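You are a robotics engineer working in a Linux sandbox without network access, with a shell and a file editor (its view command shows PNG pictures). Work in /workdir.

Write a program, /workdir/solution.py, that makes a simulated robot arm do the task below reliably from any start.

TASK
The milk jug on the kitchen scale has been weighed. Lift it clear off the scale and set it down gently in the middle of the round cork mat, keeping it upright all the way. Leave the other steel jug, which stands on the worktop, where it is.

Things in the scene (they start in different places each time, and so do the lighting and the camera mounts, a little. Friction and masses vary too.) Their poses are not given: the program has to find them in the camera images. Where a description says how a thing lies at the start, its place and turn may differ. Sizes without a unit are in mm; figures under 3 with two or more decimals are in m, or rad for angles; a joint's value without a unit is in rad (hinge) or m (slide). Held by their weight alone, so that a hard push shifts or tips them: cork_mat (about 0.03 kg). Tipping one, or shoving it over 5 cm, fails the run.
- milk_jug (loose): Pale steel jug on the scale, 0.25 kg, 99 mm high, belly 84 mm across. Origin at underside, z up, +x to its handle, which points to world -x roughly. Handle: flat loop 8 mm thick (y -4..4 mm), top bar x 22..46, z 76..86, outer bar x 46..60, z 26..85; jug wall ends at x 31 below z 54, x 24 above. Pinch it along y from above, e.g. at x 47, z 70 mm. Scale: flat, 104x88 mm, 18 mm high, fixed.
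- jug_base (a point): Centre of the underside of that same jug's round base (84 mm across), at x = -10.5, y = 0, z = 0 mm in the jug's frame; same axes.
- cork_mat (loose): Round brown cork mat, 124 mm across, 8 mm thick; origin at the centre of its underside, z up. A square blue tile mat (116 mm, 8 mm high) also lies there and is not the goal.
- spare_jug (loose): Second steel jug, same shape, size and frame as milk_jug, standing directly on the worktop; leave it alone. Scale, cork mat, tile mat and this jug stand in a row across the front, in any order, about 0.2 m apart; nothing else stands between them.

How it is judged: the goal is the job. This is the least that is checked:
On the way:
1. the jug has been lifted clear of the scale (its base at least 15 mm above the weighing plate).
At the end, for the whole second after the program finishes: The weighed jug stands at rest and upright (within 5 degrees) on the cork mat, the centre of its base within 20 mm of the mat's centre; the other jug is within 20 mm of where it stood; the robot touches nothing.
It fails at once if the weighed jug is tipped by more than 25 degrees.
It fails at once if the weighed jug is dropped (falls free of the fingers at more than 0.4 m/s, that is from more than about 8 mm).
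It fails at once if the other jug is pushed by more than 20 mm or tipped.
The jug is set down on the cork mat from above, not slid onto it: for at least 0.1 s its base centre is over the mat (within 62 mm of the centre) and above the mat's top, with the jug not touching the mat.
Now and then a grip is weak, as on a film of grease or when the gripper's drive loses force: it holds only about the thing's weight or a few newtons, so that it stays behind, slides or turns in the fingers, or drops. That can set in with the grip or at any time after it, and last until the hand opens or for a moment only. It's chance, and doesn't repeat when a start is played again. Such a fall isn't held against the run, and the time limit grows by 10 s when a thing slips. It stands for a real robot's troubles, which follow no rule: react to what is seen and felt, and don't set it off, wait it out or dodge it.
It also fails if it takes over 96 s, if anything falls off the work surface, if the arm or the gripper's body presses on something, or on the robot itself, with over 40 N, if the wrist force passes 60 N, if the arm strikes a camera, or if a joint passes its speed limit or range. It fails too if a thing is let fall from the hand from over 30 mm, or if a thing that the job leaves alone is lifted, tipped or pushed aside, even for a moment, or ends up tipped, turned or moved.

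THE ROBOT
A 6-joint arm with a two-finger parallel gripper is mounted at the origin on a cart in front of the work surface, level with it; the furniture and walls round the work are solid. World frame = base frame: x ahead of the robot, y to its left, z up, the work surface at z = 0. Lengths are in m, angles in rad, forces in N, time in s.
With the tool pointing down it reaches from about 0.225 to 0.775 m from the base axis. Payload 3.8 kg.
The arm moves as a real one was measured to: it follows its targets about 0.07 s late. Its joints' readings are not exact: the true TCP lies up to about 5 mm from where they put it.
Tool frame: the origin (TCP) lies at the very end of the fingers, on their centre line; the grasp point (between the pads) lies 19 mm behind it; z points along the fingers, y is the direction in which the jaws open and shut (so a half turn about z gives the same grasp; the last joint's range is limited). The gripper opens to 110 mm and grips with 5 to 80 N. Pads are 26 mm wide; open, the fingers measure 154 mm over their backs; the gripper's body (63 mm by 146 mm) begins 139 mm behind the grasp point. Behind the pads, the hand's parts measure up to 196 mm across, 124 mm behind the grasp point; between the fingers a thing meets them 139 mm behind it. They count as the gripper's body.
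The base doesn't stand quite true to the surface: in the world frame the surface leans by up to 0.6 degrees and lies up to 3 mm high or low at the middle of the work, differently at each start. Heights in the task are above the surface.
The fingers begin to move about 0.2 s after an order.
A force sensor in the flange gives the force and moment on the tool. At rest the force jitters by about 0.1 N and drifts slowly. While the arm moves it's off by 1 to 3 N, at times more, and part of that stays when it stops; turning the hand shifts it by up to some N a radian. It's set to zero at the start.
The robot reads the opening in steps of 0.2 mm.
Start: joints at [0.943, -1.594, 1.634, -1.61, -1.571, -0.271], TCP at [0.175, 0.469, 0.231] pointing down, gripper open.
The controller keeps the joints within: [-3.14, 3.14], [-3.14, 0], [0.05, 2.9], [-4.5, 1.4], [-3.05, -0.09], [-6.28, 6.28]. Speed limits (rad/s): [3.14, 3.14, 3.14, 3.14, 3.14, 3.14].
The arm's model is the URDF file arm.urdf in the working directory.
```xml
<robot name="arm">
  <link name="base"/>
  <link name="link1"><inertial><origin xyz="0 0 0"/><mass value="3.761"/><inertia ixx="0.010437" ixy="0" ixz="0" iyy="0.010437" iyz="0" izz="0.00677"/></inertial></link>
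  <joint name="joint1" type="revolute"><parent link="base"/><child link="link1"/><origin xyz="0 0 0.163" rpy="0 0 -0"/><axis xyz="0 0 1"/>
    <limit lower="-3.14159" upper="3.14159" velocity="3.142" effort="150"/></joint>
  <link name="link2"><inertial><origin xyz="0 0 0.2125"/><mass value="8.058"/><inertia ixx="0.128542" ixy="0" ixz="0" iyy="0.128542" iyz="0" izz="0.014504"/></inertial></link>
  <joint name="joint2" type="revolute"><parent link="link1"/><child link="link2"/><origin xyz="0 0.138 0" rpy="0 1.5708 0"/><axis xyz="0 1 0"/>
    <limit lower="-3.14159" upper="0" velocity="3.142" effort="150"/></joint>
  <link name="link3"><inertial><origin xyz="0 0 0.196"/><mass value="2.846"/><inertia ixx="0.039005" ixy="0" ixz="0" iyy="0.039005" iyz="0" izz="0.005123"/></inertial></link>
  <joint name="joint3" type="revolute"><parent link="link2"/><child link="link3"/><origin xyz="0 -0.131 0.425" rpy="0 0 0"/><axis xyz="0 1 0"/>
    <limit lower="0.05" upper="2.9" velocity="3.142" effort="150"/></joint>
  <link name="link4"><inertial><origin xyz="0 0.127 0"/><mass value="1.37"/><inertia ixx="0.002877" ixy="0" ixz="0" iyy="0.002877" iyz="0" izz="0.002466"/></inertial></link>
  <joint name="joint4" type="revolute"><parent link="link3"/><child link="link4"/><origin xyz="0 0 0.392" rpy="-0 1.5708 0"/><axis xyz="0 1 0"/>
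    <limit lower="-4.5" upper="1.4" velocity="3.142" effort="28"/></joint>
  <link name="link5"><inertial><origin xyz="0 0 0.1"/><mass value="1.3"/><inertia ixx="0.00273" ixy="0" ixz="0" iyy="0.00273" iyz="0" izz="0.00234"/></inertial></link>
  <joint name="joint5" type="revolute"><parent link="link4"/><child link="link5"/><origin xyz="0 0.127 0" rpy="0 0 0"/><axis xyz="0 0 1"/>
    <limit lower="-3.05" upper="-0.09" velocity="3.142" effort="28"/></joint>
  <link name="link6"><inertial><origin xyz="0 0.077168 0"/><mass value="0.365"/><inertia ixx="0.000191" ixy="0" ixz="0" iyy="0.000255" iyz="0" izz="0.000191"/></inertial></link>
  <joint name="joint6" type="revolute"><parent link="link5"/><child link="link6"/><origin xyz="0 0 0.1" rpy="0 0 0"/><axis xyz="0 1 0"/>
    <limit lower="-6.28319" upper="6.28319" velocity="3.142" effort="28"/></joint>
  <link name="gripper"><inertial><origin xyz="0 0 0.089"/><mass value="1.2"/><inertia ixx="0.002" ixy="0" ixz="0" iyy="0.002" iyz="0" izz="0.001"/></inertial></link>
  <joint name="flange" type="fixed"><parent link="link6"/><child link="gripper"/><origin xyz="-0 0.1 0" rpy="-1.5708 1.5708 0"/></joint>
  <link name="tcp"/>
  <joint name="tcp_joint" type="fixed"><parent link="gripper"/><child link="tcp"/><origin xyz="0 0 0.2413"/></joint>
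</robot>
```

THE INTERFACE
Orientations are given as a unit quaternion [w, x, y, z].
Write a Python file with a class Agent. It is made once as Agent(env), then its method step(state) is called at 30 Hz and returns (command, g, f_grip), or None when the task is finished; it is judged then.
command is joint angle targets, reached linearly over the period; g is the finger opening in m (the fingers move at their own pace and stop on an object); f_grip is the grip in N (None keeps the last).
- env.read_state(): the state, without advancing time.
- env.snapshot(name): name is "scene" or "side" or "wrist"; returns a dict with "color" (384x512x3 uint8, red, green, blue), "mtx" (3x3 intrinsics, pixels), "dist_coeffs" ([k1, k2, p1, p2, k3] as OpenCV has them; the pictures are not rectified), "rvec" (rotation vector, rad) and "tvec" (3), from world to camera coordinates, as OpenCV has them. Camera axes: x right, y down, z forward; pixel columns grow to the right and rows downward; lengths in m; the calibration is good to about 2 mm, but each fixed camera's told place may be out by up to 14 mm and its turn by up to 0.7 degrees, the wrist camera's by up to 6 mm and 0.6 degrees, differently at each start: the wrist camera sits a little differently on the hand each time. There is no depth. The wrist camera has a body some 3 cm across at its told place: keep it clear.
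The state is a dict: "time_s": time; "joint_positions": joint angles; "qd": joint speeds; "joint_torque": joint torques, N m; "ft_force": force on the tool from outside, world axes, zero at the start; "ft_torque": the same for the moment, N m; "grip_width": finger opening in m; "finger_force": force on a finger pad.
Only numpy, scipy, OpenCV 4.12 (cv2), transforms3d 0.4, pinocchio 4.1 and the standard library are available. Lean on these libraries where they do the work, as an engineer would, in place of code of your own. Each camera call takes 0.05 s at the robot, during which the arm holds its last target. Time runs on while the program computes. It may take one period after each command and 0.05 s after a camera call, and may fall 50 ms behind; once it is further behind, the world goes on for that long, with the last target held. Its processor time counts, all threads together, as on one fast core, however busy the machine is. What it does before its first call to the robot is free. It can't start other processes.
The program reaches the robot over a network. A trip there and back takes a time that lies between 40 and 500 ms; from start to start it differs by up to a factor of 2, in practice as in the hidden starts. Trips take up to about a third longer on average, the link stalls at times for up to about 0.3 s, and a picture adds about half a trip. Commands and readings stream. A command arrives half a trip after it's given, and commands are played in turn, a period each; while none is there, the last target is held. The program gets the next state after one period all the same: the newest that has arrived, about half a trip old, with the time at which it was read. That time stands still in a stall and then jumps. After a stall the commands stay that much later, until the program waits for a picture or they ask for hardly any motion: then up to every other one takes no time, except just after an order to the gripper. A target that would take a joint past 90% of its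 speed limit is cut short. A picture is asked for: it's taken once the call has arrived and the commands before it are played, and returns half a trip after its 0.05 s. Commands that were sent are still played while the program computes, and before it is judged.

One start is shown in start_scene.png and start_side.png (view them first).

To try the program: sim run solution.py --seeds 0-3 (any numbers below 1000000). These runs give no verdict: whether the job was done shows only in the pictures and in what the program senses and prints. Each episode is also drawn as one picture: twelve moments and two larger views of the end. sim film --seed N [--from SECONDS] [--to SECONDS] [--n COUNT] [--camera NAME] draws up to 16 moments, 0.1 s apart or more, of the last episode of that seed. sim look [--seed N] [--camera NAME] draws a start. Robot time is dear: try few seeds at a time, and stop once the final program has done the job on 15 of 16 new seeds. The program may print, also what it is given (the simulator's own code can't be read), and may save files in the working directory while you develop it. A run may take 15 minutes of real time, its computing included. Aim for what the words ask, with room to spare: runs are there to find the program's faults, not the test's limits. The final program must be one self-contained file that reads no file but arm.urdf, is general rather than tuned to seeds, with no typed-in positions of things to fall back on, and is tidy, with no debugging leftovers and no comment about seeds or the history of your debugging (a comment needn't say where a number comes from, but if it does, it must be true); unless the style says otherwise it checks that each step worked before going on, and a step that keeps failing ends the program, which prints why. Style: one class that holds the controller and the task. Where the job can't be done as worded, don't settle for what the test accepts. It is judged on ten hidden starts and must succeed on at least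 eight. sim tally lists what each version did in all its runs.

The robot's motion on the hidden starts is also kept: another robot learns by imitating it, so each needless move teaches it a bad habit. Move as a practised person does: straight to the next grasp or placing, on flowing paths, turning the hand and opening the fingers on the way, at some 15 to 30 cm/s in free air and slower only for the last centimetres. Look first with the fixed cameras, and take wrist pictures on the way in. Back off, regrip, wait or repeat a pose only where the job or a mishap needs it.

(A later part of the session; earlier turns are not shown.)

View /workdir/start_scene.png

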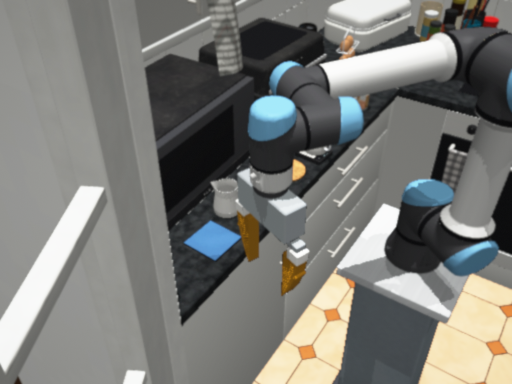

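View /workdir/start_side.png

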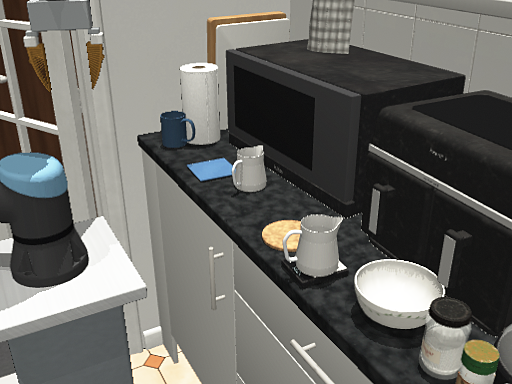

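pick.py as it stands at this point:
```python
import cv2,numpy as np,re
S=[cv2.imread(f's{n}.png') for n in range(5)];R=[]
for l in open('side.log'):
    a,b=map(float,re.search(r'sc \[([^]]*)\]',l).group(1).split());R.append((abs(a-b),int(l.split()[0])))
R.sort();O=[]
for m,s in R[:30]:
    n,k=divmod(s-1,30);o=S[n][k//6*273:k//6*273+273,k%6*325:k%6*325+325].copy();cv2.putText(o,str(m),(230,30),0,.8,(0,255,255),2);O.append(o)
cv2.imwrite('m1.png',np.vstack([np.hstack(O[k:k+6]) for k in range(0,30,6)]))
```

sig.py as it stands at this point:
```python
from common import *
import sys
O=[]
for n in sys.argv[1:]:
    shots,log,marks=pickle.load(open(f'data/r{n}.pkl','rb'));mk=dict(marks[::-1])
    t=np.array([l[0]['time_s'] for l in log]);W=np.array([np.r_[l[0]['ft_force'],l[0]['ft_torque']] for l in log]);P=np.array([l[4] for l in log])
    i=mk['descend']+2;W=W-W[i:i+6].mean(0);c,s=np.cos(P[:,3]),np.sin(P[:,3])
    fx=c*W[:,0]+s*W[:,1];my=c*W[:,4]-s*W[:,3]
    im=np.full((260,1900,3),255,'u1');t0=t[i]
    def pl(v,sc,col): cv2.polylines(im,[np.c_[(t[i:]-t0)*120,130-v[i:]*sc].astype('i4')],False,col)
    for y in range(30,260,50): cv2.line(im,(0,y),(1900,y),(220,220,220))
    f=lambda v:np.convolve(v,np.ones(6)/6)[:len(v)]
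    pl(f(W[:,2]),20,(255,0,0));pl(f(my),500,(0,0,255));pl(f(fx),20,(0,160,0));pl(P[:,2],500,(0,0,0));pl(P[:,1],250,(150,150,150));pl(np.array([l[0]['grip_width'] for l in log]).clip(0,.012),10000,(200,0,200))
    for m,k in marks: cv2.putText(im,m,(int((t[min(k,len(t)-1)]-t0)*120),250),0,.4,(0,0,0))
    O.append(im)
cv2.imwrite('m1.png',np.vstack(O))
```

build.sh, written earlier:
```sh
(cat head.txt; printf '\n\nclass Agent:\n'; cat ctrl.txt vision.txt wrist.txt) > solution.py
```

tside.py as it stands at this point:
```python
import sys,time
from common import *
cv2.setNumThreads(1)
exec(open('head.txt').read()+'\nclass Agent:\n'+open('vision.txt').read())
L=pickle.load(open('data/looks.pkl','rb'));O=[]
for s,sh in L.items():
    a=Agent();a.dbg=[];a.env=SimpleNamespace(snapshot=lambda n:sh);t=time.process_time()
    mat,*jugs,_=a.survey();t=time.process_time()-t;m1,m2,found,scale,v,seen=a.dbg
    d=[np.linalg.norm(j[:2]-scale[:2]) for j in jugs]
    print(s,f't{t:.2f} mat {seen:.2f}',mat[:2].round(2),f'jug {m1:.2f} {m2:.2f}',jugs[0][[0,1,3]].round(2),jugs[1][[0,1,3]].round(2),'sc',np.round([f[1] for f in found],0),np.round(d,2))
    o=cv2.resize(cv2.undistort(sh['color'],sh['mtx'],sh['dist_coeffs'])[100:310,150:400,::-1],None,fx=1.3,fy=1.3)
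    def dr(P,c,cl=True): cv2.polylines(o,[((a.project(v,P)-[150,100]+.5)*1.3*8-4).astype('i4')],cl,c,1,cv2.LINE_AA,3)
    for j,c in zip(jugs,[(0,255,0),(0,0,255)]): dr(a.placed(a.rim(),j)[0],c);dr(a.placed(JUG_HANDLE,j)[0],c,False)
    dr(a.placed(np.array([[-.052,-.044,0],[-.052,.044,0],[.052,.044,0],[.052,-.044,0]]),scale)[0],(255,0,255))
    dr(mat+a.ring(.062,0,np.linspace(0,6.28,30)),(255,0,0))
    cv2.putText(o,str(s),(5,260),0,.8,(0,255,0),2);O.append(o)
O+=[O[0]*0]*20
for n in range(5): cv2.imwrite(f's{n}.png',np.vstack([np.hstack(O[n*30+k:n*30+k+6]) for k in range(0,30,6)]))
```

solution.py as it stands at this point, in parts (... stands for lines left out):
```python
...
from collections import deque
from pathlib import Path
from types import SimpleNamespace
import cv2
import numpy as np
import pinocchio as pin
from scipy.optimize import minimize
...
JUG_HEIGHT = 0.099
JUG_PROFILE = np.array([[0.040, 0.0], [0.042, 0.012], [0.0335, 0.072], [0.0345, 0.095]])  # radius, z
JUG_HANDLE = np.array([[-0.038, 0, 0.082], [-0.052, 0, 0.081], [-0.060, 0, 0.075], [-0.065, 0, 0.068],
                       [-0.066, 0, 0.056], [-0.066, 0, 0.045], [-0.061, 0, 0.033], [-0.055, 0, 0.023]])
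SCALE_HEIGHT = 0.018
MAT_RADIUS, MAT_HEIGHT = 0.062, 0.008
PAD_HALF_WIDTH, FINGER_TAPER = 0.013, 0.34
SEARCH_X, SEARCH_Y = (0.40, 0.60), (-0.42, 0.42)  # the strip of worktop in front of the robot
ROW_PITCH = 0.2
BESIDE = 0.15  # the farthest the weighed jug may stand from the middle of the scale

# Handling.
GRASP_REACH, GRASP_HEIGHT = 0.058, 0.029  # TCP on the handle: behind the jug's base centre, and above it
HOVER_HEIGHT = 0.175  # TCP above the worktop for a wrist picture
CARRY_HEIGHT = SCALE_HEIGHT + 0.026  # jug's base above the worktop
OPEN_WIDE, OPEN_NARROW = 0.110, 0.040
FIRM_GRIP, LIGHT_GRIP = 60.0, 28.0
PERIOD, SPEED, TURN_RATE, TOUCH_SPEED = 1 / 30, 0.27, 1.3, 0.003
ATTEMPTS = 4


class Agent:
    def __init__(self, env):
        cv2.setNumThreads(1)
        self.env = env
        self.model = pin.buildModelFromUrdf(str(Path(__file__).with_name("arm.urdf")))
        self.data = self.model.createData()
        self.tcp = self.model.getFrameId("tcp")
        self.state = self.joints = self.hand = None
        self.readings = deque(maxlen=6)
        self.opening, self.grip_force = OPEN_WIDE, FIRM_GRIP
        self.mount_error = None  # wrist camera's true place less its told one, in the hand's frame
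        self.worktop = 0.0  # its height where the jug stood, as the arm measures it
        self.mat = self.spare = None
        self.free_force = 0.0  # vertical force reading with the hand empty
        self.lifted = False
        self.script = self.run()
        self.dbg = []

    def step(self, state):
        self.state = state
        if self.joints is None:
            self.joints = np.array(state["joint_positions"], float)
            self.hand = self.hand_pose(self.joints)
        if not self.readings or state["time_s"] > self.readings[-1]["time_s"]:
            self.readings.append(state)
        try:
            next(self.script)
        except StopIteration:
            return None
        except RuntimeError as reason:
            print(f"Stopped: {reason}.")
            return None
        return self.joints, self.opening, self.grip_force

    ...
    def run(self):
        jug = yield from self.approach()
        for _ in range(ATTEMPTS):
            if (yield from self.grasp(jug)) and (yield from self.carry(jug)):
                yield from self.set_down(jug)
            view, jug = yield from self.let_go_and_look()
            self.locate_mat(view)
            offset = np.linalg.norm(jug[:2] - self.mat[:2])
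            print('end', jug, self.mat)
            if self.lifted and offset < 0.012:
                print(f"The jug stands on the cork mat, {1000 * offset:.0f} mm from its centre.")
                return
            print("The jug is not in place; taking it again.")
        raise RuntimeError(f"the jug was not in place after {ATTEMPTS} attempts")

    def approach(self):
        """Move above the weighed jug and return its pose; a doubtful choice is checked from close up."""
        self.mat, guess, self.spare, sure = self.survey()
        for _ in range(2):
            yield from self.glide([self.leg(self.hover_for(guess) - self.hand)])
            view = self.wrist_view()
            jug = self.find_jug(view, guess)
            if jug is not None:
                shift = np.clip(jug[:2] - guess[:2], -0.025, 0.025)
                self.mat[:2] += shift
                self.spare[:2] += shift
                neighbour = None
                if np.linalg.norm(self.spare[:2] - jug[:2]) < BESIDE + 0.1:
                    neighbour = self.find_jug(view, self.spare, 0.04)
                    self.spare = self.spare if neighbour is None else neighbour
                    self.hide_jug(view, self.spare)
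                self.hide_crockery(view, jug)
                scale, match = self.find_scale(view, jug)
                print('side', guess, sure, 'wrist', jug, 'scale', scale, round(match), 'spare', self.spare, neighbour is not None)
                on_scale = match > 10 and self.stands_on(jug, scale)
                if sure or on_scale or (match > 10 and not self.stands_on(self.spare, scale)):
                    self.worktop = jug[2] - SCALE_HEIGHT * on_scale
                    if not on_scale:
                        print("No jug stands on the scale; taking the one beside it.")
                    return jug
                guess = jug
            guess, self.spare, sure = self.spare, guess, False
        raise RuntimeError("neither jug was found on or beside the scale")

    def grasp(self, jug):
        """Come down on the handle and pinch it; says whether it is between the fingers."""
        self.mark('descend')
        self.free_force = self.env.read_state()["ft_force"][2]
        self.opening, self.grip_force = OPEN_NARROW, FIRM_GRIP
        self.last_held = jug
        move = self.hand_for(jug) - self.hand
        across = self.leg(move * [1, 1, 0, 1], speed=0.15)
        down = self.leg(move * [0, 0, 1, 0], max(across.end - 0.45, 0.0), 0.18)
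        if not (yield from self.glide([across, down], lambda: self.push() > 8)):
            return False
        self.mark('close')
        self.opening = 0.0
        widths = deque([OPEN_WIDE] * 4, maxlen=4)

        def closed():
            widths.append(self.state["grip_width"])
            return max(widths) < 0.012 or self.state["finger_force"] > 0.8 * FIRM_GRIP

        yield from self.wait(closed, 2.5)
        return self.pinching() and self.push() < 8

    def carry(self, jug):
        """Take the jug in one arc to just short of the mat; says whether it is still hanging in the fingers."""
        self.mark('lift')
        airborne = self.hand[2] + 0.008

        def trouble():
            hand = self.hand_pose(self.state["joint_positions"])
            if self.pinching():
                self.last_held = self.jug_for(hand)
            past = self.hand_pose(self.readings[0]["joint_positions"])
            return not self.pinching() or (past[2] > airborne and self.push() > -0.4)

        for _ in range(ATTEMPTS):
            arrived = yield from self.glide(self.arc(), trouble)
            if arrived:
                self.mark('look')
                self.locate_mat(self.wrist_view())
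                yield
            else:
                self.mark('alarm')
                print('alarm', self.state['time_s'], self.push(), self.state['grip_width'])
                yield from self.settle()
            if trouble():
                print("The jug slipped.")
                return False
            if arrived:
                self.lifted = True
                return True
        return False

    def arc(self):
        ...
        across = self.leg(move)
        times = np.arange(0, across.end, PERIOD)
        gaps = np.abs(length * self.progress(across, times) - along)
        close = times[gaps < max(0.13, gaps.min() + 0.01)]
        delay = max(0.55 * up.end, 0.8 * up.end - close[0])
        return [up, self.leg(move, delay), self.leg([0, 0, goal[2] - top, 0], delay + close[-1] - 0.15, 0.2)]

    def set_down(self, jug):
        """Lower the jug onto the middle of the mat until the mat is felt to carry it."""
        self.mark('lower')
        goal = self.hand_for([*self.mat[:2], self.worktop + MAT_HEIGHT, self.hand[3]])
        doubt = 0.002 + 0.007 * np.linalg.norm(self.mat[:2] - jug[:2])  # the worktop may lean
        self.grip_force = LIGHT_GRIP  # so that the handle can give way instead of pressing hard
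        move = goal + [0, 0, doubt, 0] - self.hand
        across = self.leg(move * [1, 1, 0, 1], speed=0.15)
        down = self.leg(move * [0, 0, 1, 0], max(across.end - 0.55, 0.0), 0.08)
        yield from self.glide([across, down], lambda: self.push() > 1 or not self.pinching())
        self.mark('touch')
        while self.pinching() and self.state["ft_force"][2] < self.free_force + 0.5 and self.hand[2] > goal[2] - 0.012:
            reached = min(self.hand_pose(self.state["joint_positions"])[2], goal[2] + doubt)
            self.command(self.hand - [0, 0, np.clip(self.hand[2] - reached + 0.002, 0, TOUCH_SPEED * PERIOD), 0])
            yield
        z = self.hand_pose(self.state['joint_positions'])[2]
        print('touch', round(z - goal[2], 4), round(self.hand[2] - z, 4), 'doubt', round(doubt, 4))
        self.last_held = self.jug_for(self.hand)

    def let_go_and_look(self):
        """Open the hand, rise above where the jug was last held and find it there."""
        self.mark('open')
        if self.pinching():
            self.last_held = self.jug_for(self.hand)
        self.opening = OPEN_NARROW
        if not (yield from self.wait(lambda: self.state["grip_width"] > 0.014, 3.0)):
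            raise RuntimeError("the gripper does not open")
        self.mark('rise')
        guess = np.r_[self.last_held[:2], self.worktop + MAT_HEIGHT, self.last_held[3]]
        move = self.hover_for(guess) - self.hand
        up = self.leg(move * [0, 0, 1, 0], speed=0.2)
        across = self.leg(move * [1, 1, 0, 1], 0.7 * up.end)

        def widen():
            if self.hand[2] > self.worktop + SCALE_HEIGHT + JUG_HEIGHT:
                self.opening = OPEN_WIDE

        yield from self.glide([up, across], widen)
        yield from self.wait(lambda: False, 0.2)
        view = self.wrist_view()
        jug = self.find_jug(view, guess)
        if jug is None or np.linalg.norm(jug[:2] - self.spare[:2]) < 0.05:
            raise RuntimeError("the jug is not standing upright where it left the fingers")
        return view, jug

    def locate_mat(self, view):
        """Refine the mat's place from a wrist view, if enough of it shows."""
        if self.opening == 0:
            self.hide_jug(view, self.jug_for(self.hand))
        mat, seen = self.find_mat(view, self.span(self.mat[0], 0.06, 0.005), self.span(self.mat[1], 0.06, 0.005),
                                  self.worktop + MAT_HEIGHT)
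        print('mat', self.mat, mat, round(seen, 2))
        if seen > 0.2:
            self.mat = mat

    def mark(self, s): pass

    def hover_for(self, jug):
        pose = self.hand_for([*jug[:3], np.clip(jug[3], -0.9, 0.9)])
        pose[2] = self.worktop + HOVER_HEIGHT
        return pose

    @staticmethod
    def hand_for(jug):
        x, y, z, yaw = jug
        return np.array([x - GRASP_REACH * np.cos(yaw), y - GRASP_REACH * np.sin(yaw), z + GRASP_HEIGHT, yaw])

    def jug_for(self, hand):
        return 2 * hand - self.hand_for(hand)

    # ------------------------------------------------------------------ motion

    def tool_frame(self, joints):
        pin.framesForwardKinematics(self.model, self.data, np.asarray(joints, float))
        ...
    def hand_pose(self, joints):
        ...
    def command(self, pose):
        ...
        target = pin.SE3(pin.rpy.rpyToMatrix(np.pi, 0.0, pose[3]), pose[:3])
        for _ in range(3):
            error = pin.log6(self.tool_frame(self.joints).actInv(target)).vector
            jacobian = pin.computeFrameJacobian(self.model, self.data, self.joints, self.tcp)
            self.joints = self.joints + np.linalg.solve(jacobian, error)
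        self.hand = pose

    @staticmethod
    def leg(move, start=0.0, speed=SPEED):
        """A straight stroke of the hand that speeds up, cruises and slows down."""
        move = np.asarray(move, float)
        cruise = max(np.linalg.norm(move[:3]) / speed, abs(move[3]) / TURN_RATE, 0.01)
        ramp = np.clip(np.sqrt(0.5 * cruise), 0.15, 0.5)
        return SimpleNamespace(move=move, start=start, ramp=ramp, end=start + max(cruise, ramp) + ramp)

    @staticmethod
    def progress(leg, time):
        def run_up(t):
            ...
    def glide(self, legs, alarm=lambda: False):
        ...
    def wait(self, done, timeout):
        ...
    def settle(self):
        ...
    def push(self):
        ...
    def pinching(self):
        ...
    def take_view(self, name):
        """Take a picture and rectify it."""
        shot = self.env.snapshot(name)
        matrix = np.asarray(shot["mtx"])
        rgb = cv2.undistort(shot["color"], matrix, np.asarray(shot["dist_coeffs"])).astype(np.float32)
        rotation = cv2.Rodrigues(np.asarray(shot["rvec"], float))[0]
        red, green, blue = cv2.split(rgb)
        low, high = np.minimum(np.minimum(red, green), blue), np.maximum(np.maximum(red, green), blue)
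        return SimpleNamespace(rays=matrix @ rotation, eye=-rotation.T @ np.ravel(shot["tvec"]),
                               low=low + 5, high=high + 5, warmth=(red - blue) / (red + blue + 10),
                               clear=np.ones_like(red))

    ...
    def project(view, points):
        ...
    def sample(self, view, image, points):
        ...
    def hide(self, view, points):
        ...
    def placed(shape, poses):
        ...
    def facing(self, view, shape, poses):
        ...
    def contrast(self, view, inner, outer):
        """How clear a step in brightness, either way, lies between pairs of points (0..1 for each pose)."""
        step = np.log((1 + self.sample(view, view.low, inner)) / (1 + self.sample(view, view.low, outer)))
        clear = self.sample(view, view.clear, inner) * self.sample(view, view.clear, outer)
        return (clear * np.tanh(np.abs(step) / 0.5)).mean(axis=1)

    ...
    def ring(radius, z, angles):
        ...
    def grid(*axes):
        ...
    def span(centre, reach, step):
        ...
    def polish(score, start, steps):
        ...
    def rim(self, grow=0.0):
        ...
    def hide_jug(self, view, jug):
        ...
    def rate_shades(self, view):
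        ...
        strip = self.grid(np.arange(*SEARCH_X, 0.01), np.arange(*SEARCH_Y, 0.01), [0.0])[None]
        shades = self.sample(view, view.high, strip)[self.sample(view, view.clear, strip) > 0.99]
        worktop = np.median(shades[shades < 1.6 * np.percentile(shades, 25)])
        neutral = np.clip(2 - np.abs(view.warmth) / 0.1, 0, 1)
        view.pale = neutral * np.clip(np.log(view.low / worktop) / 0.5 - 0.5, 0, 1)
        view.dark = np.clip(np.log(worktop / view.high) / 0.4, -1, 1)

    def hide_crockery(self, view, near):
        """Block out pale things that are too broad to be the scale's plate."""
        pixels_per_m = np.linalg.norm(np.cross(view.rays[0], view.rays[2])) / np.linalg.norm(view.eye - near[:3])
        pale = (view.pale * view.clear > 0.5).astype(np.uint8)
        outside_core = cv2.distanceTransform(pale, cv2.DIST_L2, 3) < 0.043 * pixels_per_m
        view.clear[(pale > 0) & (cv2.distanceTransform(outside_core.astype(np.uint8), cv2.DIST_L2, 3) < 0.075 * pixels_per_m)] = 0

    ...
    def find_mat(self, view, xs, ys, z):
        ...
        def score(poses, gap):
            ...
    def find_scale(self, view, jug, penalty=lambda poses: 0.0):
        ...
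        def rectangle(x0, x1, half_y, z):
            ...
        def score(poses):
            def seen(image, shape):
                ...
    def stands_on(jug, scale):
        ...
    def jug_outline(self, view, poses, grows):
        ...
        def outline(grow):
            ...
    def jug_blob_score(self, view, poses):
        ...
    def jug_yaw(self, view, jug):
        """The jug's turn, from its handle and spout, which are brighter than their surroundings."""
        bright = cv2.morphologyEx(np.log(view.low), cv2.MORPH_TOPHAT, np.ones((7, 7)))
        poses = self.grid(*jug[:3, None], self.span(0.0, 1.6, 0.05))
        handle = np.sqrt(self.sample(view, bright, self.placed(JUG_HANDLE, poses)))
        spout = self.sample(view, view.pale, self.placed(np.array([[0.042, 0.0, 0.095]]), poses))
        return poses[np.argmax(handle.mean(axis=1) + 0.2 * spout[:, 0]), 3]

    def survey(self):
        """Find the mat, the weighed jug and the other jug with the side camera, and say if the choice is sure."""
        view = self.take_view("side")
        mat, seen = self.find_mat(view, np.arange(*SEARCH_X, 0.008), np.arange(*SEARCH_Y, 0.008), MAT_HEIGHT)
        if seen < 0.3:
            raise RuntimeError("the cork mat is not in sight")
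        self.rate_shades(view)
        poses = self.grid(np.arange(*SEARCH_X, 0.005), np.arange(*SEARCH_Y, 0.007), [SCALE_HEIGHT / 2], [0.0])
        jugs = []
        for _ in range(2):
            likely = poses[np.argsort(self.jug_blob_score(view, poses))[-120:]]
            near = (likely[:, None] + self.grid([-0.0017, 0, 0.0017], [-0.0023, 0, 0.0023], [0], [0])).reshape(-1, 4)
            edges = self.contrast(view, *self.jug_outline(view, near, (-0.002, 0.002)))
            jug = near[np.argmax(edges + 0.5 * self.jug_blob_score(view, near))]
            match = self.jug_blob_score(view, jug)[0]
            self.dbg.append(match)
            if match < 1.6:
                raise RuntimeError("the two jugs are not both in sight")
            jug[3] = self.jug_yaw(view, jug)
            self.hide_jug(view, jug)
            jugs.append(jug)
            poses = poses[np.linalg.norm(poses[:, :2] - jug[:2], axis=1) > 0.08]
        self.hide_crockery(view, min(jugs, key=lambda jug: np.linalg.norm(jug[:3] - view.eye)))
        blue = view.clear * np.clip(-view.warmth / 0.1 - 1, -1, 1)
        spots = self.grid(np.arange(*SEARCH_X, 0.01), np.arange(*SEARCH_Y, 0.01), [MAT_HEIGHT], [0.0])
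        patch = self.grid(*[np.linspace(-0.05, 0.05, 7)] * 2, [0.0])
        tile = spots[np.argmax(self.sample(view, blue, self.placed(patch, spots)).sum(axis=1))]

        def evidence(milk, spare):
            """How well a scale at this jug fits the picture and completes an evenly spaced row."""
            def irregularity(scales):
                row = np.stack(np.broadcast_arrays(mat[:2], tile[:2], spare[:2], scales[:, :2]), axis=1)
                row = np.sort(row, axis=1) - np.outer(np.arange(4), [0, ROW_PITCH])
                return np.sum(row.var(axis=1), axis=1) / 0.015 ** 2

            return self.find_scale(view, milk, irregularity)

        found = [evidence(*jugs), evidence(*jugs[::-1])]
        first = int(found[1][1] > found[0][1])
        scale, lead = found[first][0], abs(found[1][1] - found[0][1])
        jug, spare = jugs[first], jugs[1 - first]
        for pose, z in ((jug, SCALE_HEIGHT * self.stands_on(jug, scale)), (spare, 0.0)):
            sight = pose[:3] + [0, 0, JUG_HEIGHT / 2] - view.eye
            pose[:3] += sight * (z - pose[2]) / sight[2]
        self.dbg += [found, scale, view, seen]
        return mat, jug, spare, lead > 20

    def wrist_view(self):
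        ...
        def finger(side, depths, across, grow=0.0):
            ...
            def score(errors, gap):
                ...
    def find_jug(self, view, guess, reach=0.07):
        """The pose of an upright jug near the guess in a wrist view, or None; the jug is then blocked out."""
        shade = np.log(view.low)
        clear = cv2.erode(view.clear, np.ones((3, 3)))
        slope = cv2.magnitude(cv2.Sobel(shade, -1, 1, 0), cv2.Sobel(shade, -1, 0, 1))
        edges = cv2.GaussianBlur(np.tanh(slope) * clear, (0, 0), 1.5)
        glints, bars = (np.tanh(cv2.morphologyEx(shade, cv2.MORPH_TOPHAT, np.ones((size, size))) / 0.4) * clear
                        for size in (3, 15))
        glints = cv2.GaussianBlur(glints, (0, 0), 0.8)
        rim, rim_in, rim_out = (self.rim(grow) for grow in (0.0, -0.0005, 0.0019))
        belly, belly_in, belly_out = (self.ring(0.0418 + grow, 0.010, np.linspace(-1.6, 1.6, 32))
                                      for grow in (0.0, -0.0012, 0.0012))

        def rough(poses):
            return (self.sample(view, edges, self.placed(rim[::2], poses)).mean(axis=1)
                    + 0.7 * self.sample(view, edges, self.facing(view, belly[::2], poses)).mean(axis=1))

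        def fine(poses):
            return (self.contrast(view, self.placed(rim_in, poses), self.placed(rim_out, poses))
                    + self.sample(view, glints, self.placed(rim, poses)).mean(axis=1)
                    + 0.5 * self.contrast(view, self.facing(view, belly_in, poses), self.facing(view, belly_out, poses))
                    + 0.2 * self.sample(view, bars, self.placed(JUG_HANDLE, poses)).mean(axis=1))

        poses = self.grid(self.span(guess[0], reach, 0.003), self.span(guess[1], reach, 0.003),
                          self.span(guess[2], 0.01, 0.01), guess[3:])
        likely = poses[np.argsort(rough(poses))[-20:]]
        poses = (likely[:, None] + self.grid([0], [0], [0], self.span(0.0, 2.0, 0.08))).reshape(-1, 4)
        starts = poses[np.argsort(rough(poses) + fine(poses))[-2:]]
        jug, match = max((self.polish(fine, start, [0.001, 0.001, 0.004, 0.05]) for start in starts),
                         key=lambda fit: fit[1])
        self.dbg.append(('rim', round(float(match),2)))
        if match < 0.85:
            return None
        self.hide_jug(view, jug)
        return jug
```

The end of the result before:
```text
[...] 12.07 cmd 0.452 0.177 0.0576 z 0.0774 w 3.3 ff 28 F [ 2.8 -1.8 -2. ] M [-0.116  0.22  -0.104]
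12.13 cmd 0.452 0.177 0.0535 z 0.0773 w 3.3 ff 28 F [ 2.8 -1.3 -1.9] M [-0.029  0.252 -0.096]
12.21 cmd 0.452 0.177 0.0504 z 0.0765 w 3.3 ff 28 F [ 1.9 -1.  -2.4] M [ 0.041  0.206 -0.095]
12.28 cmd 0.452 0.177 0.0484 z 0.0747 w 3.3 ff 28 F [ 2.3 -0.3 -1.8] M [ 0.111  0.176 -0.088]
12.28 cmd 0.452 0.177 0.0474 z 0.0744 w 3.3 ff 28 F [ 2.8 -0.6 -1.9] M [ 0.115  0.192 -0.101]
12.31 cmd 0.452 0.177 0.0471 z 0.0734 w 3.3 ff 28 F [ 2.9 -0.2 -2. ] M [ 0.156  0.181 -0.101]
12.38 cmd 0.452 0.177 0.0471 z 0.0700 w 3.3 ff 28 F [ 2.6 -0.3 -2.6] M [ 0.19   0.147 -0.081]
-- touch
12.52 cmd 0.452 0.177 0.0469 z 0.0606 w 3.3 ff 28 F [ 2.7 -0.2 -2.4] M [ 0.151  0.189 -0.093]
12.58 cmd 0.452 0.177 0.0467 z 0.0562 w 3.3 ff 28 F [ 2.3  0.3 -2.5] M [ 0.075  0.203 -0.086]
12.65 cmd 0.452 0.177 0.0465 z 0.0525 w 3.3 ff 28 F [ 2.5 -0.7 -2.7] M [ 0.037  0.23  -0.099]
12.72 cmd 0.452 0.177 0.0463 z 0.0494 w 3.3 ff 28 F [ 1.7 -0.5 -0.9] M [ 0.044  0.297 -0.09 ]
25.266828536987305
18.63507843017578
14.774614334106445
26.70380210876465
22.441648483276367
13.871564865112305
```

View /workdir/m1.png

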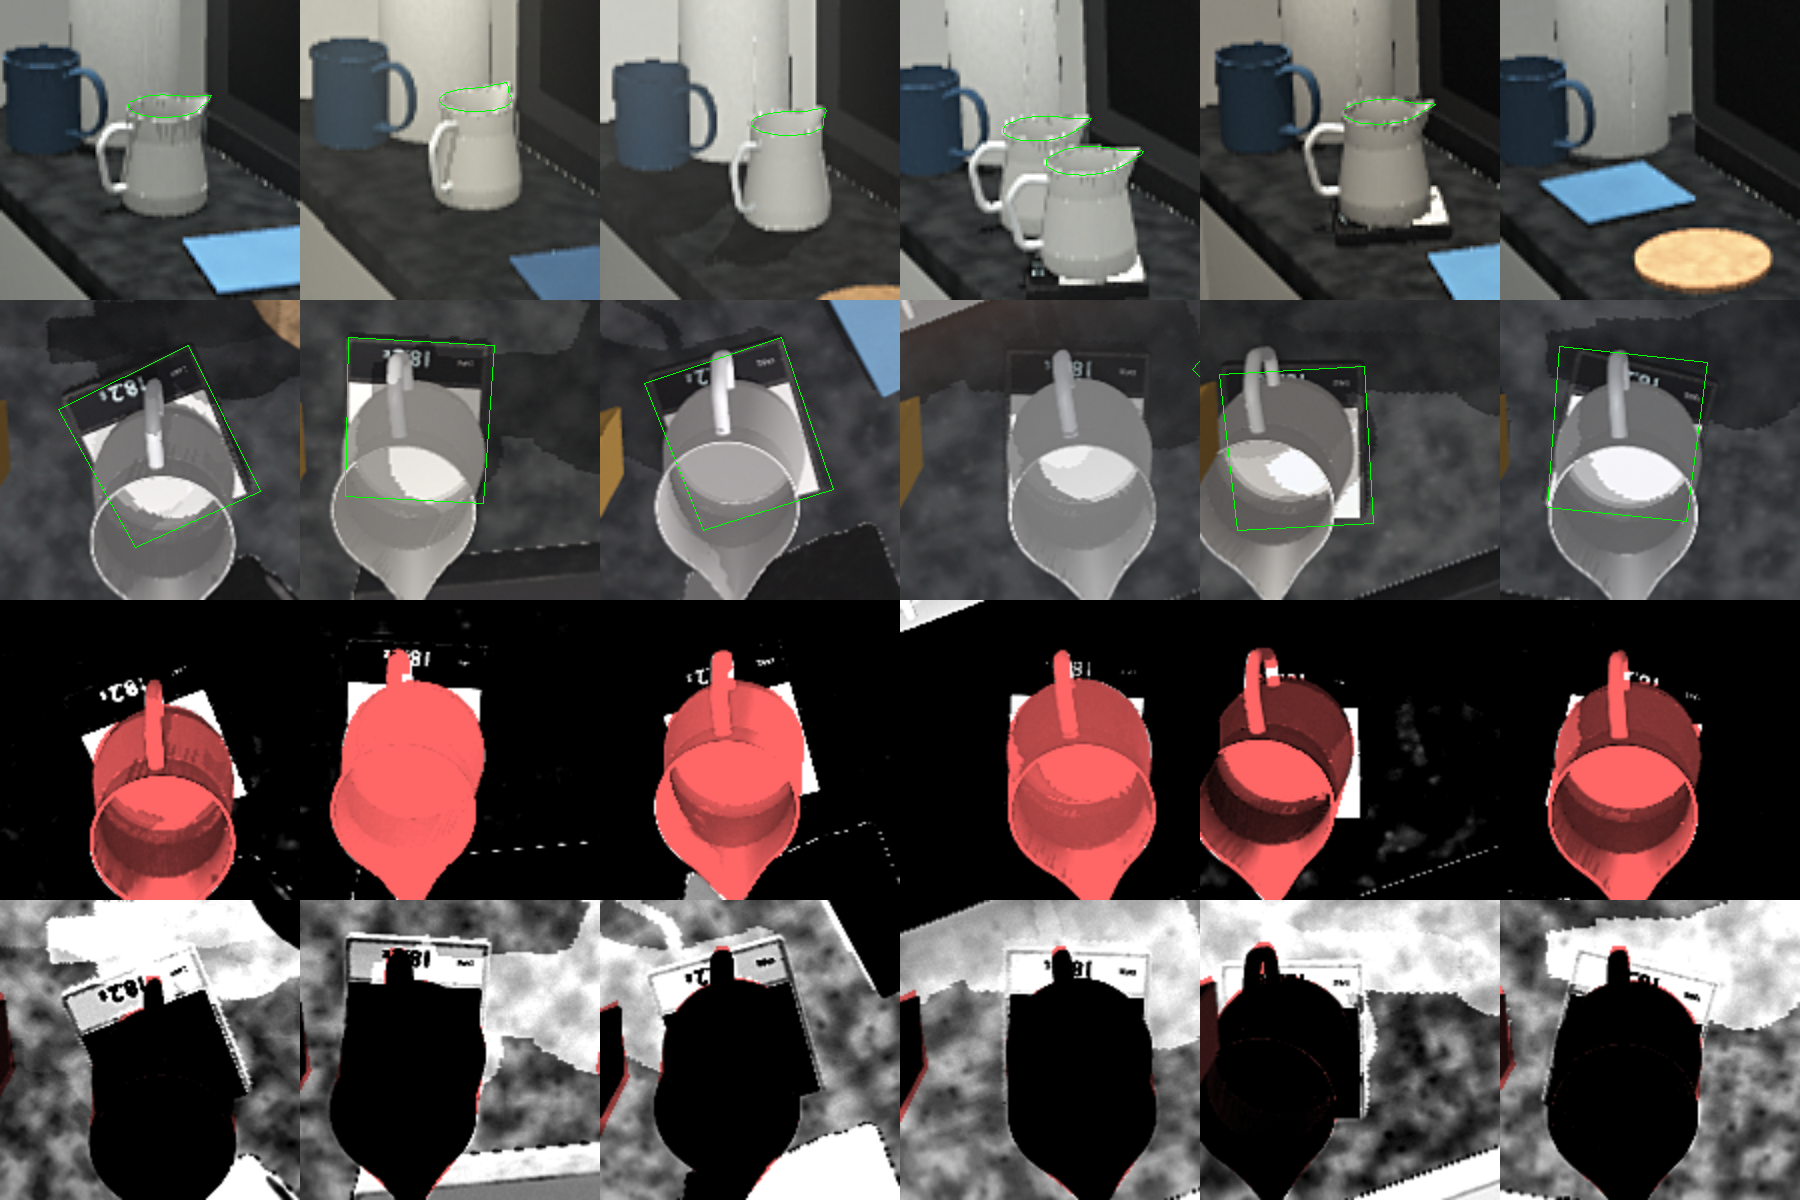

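```bash
cd /workdir; python - <<'E'
s=open('head.txt').read()
s=s.replace("FIRM_GRIP, LIGHT_GRIP = 60.0, 28.0","GRIP_FORCE = 40.0").replace("1.3, 0.003","1.3, 0.0025")
open('head.txt','w').write(s)

s=open('vision.txt').read()
s=s.replace('''        step = np.log((1 + self.sample(view, view.low, inner)) / (1 + self.sample(view, view.low, outer)))
''','''        step = np.abs(self.sample(view, view.shades, inner) - self.sample(view, view.shades, outer))
''').replace("np.tanh(np.abs(step) / 0.5)","np.tanh(np.maximum(step[..., 0], step[..., 1]) / 0.5)")
s=s.replace("                               clear=np.ones_like(red))","                               shades=np.log(cv2.merge([low, high]) + 5), clear=np.ones_like(red))")
s=s.replace('''            jug = near[np.argmax(edges + 0.5''','''            edges += self.sample(view, glints, self.facing(view, front_rim, near)).mean(axis=1)
            jug = near[np.argmax(edges + 0.5''')
s=s.replace('''        jugs = []
''','''        glints = self.bright_lines(view, 3)
        front_rim = self.ring(0.0342, 0.095, np.linspace(-1.5, 1.5, 24))
        jugs = []
''')
s=s.replace('''    def hide_crockery''','''    @staticmethod
    def bright_lines(view, width):
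        """Rate each pixel (0..1) as part of a bright line thinner than width pixels."""
        return np.tanh(cv2.morphologyEx(np.log(view.low), cv2.MORPH_TOPHAT, np.ones((width, width))) / 0.4)

    def hide_crockery''')
s=s.replace("bright = cv2.morphologyEx(np.log(view.low), cv2.MORPH_TOPHAT, np.ones((7, 7)))","bright = self.bright_lines(view, 7)")
s=s.replace("self.span(0.0, 1.6, 0.05)","self.span(0.0, 1.3, 0.05)").replace("np.sqrt(self.sample(view, bright, self.placed(JUG_HANDLE, poses)))","self.sample(view, bright, self.placed(JUG_HANDLE, poses))")
open('vision.txt','w').write(s)

s=open('wrist.txt').read()
a=s.index('        glints, bars =');b=s.index('        rim, rim_in')
s=s[:a]+'''        glints = cv2.GaussianBlur(self.bright_lines(view, 3) * clear, (0, 0), 0.8)
        bars = self.bright_lines(view, 15) * clear
'''+s[b:]
open('wrist.txt','w').write(s)

s=open('ctrl.txt').read()
s=s.replace("self.opening, self.grip_force = OPEN_WIDE, FIRM_GRIP","self.opening = OPEN_WIDE").replace("self.opening, self.grip_force = OPEN_NARROW, FIRM_GRIP","self.opening = OPEN_NARROW")
s=s.replace("        self.grip_force = LIGHT_GRIP  # so that the handle can give way instead of pressing hard\n","").replace("self.grip_force","GRIP_FORCE").replace("FIRM_GRIP","GRIP_FORCE")
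a=s.index("                neighbour = None");b=s.index("                guess = jug\n")
s=s[:a]+'''                on_scale = sure and guess[2] > 0 and jug[2] > SCALE_HEIGHT / 2
                beside = False
                if not on_scale:
                    on_scale, beside = self.check_scale(view, jug)
                print('side', guess, sure, 'wrist', jug, on_scale, beside, 'spare', self.spare)
                if on_scale or beside or sure:
                    self.worktop = jug[2] - SCALE_HEIGHT * on_scale
                    if not on_scale:
                        print("No jug stands on the scale; taking the one beside it.")
                    return jug
'''+s[b:]
s=s.replace('''    def grasp(self, jug):''','''    def check_scale(self, view, jug):
        """Whether the jug in a wrist view stands on the scale, and whether an empty scale is beside it."""
        if np.linalg.norm(self.spare[:2] - jug[:2]) < BESIDE + 0.1:
            neighbour = self.find_jug(view, self.spare, 0.04)
            self.hide_jug(view, self.spare if neighbour is None else neighbour)
        self.hide_crockery(view, jug)
        scale, match = self.find_scale(view, jug)
        print('scale', scale, round(match))
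        under = self.stands_on(jug, scale)
        raised = jug[2] + (0.004 if under and match > 8 else -0.004) > SCALE_HEIGHT / 2
        return raised, match > 15 and not under and not self.stands_on(self.spare, scale)

    def grasp(self, jug):''')
s=s.replace('''        for _ in range(ATTEMPTS):
            if (yield from self.grasp(jug)) and (yield from self.carry(jug)):
                yield from self.set_down(jug)
''','''        doubt = 0.002 + 0.007 * np.linalg.norm(self.mat[:2] - jug[:2])  # in the mat's height: the worktop may lean
        for attempt in range(ATTEMPTS):
            if (yield from self.grasp(jug)) and (yield from self.carry()):
                yield from self.set_down(doubt + (0.005 if attempt else 0.0))
''').replace("def carry(self, jug)","def carry(self)").replace("def set_down(self, jug)","def set_down(self, doubt)")
s=s.replace("        doubt = 0.002 + 0.007 * np.linalg.norm(self.mat[:2] - jug[:2])  # the worktop may lean\n","")
s=s.replace(''' + 0.5 and self.hand[2] > goal[2] - 0.012:
''',''' + 0.5:
            if self.hand[2] < goal[2] - 0.025:
                raise RuntimeError("the mat was not felt under the jug")
''').replace("reached + 0.002,","reached + 0.0016,").replace("seen > 0.2","seen > 0.15")
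open('ctrl.txt','w').write(s)
E
sed -i 's/0.006 vs//' head.txt; sh build.sh; cat solution.py devtail.txt > dev.py; OMP_NUM_THREADS=1 python tside.py > side.log; python pick.py; cp m1.png m2.png; sim run dev.py --seeds 10,12,13,15 || echo bad; python sig.py 16 17 18 19
```

View /workdir/m1.png

View /workdir/m2.png

```text
seed 10: ran (18.12 s, 0.57 s of it while the program computed)
  peaks (forces smoothed over 0.04 s; joint_speed as a share of its limit): {'wrist_N': 15.19, 'joint_speed': 0.48}
  printed:
    side [ 0.5443 -0.0874  0.018  -0.05  ] True wrist [ 0.5459 -0.1123  0.0211  0.0366] True False spare [0.53   0.3401 0.     0.5   ]
    mat [ 0.5162 -0.2722  0.008 ] [ 0.5185 -0.2704  0.0111] 0.44
    touch -0.0004 -0.0013 doubt 0.0031
    mat [ 0.5185 -0.2704  0.0111] [ 0.5173 -0.2709  0.0111] 0.67
    end [ 0.519  -0.2714  0.0094  0.0592] [ 0.5173 -0.2709  0.0111]
    The jug stands on the cork mat, 2 mm from its centre.
    saved 16 [('fing', 0.71), ('rim', 1.55), ('rim', 1.37)] cpu [0.42, 0.43, 0.04, 0.19]
seed 12: ran (17.8 s, 0.77 s of it while the program computed)
  peaks (forces smoothed over 0.04 s; joint_speed as a share of its limit): {'wrist_N': 4.32, 'joint_speed': 0.51}
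  printed:
    scale [ 0.4992 -0.2937  0.018  -0.269 ] 10
    side [ 0.4873 -0.2801  0.018   0.2   ] False wrist [ 0.4986 -0.2948  0.0213  0.2015] True False spare [ 0.5174 -0.0817  0.      0.    ]
    mat [0.5017 0.1839 0.008 ] [0.5086 0.1896 0.0113] 0.27
    touch 0.0031 -0.0012 doubt 0.0054
    mat [0.5086 0.1896 0.0113] [0.5103 0.1883 0.0113] 0.6
    end [0.5071 0.1891 0.0078 0.1853] [0.5103 0.1883 0.0113]
    The jug stands on the cork mat, 3 mm from its centre.
    saved 19 [('fing', 0.74), ('rim', 1.8), ('rim', 0.32), ('rim', 1.67)] cpu [0.45, 0.6, 0.06, 0.22]
seed 13: ran (16.92 s, 0.72 s of it while the program computed)
  peaks (forces smoothed over 0.04 s; joint_speed as a share of its limit): {'wrist_N': 22.6, 'joint_speed': 0.54}
  printed:
    side [ 0.4839  0.1668  0.018  -0.4   ] True wrist [ 0.4897  0.1702  0.0207 -0.2103] True False spare [ 0.5119  0.3143  0.     -0.25  ]
    mat [ 0.4838 -0.0433  0.008 ] [ 0.4857 -0.0467  0.0107] 0.34
    touch -0.0008 -0.0014 doubt 0.0035
    mat [ 0.4857 -0.0467  0.0107] [ 0.4856 -0.0468  0.0107] 0.66
    end [ 0.4872 -0.047   0.0092 -0.216 ] [ 0.4856 -0.0468  0.0107]
    The jug stands on the cork mat, 2 mm from its centre.
    saved 17 [('fing', 0.71), ('rim', 1.52), ('rim', 1.47)] cpu [0.5, 0.45, 0.06, 0.3]
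seed 15: ran (15.93 s, 0.56 s of it while the program computed)
  peaks (forces smoothed over 0.04 s; joint_speed as a share of its limit): {'wrist_N': 14.64, 'joint_speed': 0.44}
  printed:
    side [ 0.5035 -0.0926  0.018  -0.5   ] True wrist [ 0.522  -0.0764  0.0144 -0.4011] True False spare [0.5331 0.3321 0.     0.45  ]
    mat [0.5257 0.1231 0.008 ] [0.522  0.1217 0.0044] 0.47
    touch 0.0018 -0.0014 doubt 0.0034
    mat [0.522  0.1217 0.0044] [0.523  0.1197 0.0044] 0.58
    end [ 0.5224  0.1208  0.0057 -0.3993] [0.523  0.1197 0.0044]
    The jug stands on the cork mat, 1 mm from its centre.
    saved 18 [('fing', 0.66), ('rim', 1.76), ('rim', 1.63)] cpu [0.4, 0.4, 0.04, 0.19]
seed 10 drawn, picture: /workdir/pics/film_25_10.png
seed 12 drawn, picture: /workdir/pics/film_25_12.png
seed 13 drawn, picture: /workdir/pics/film_25_13.png
seed 15 drawn, picture: /workdir/pics/film_25_15.png
4 run
```

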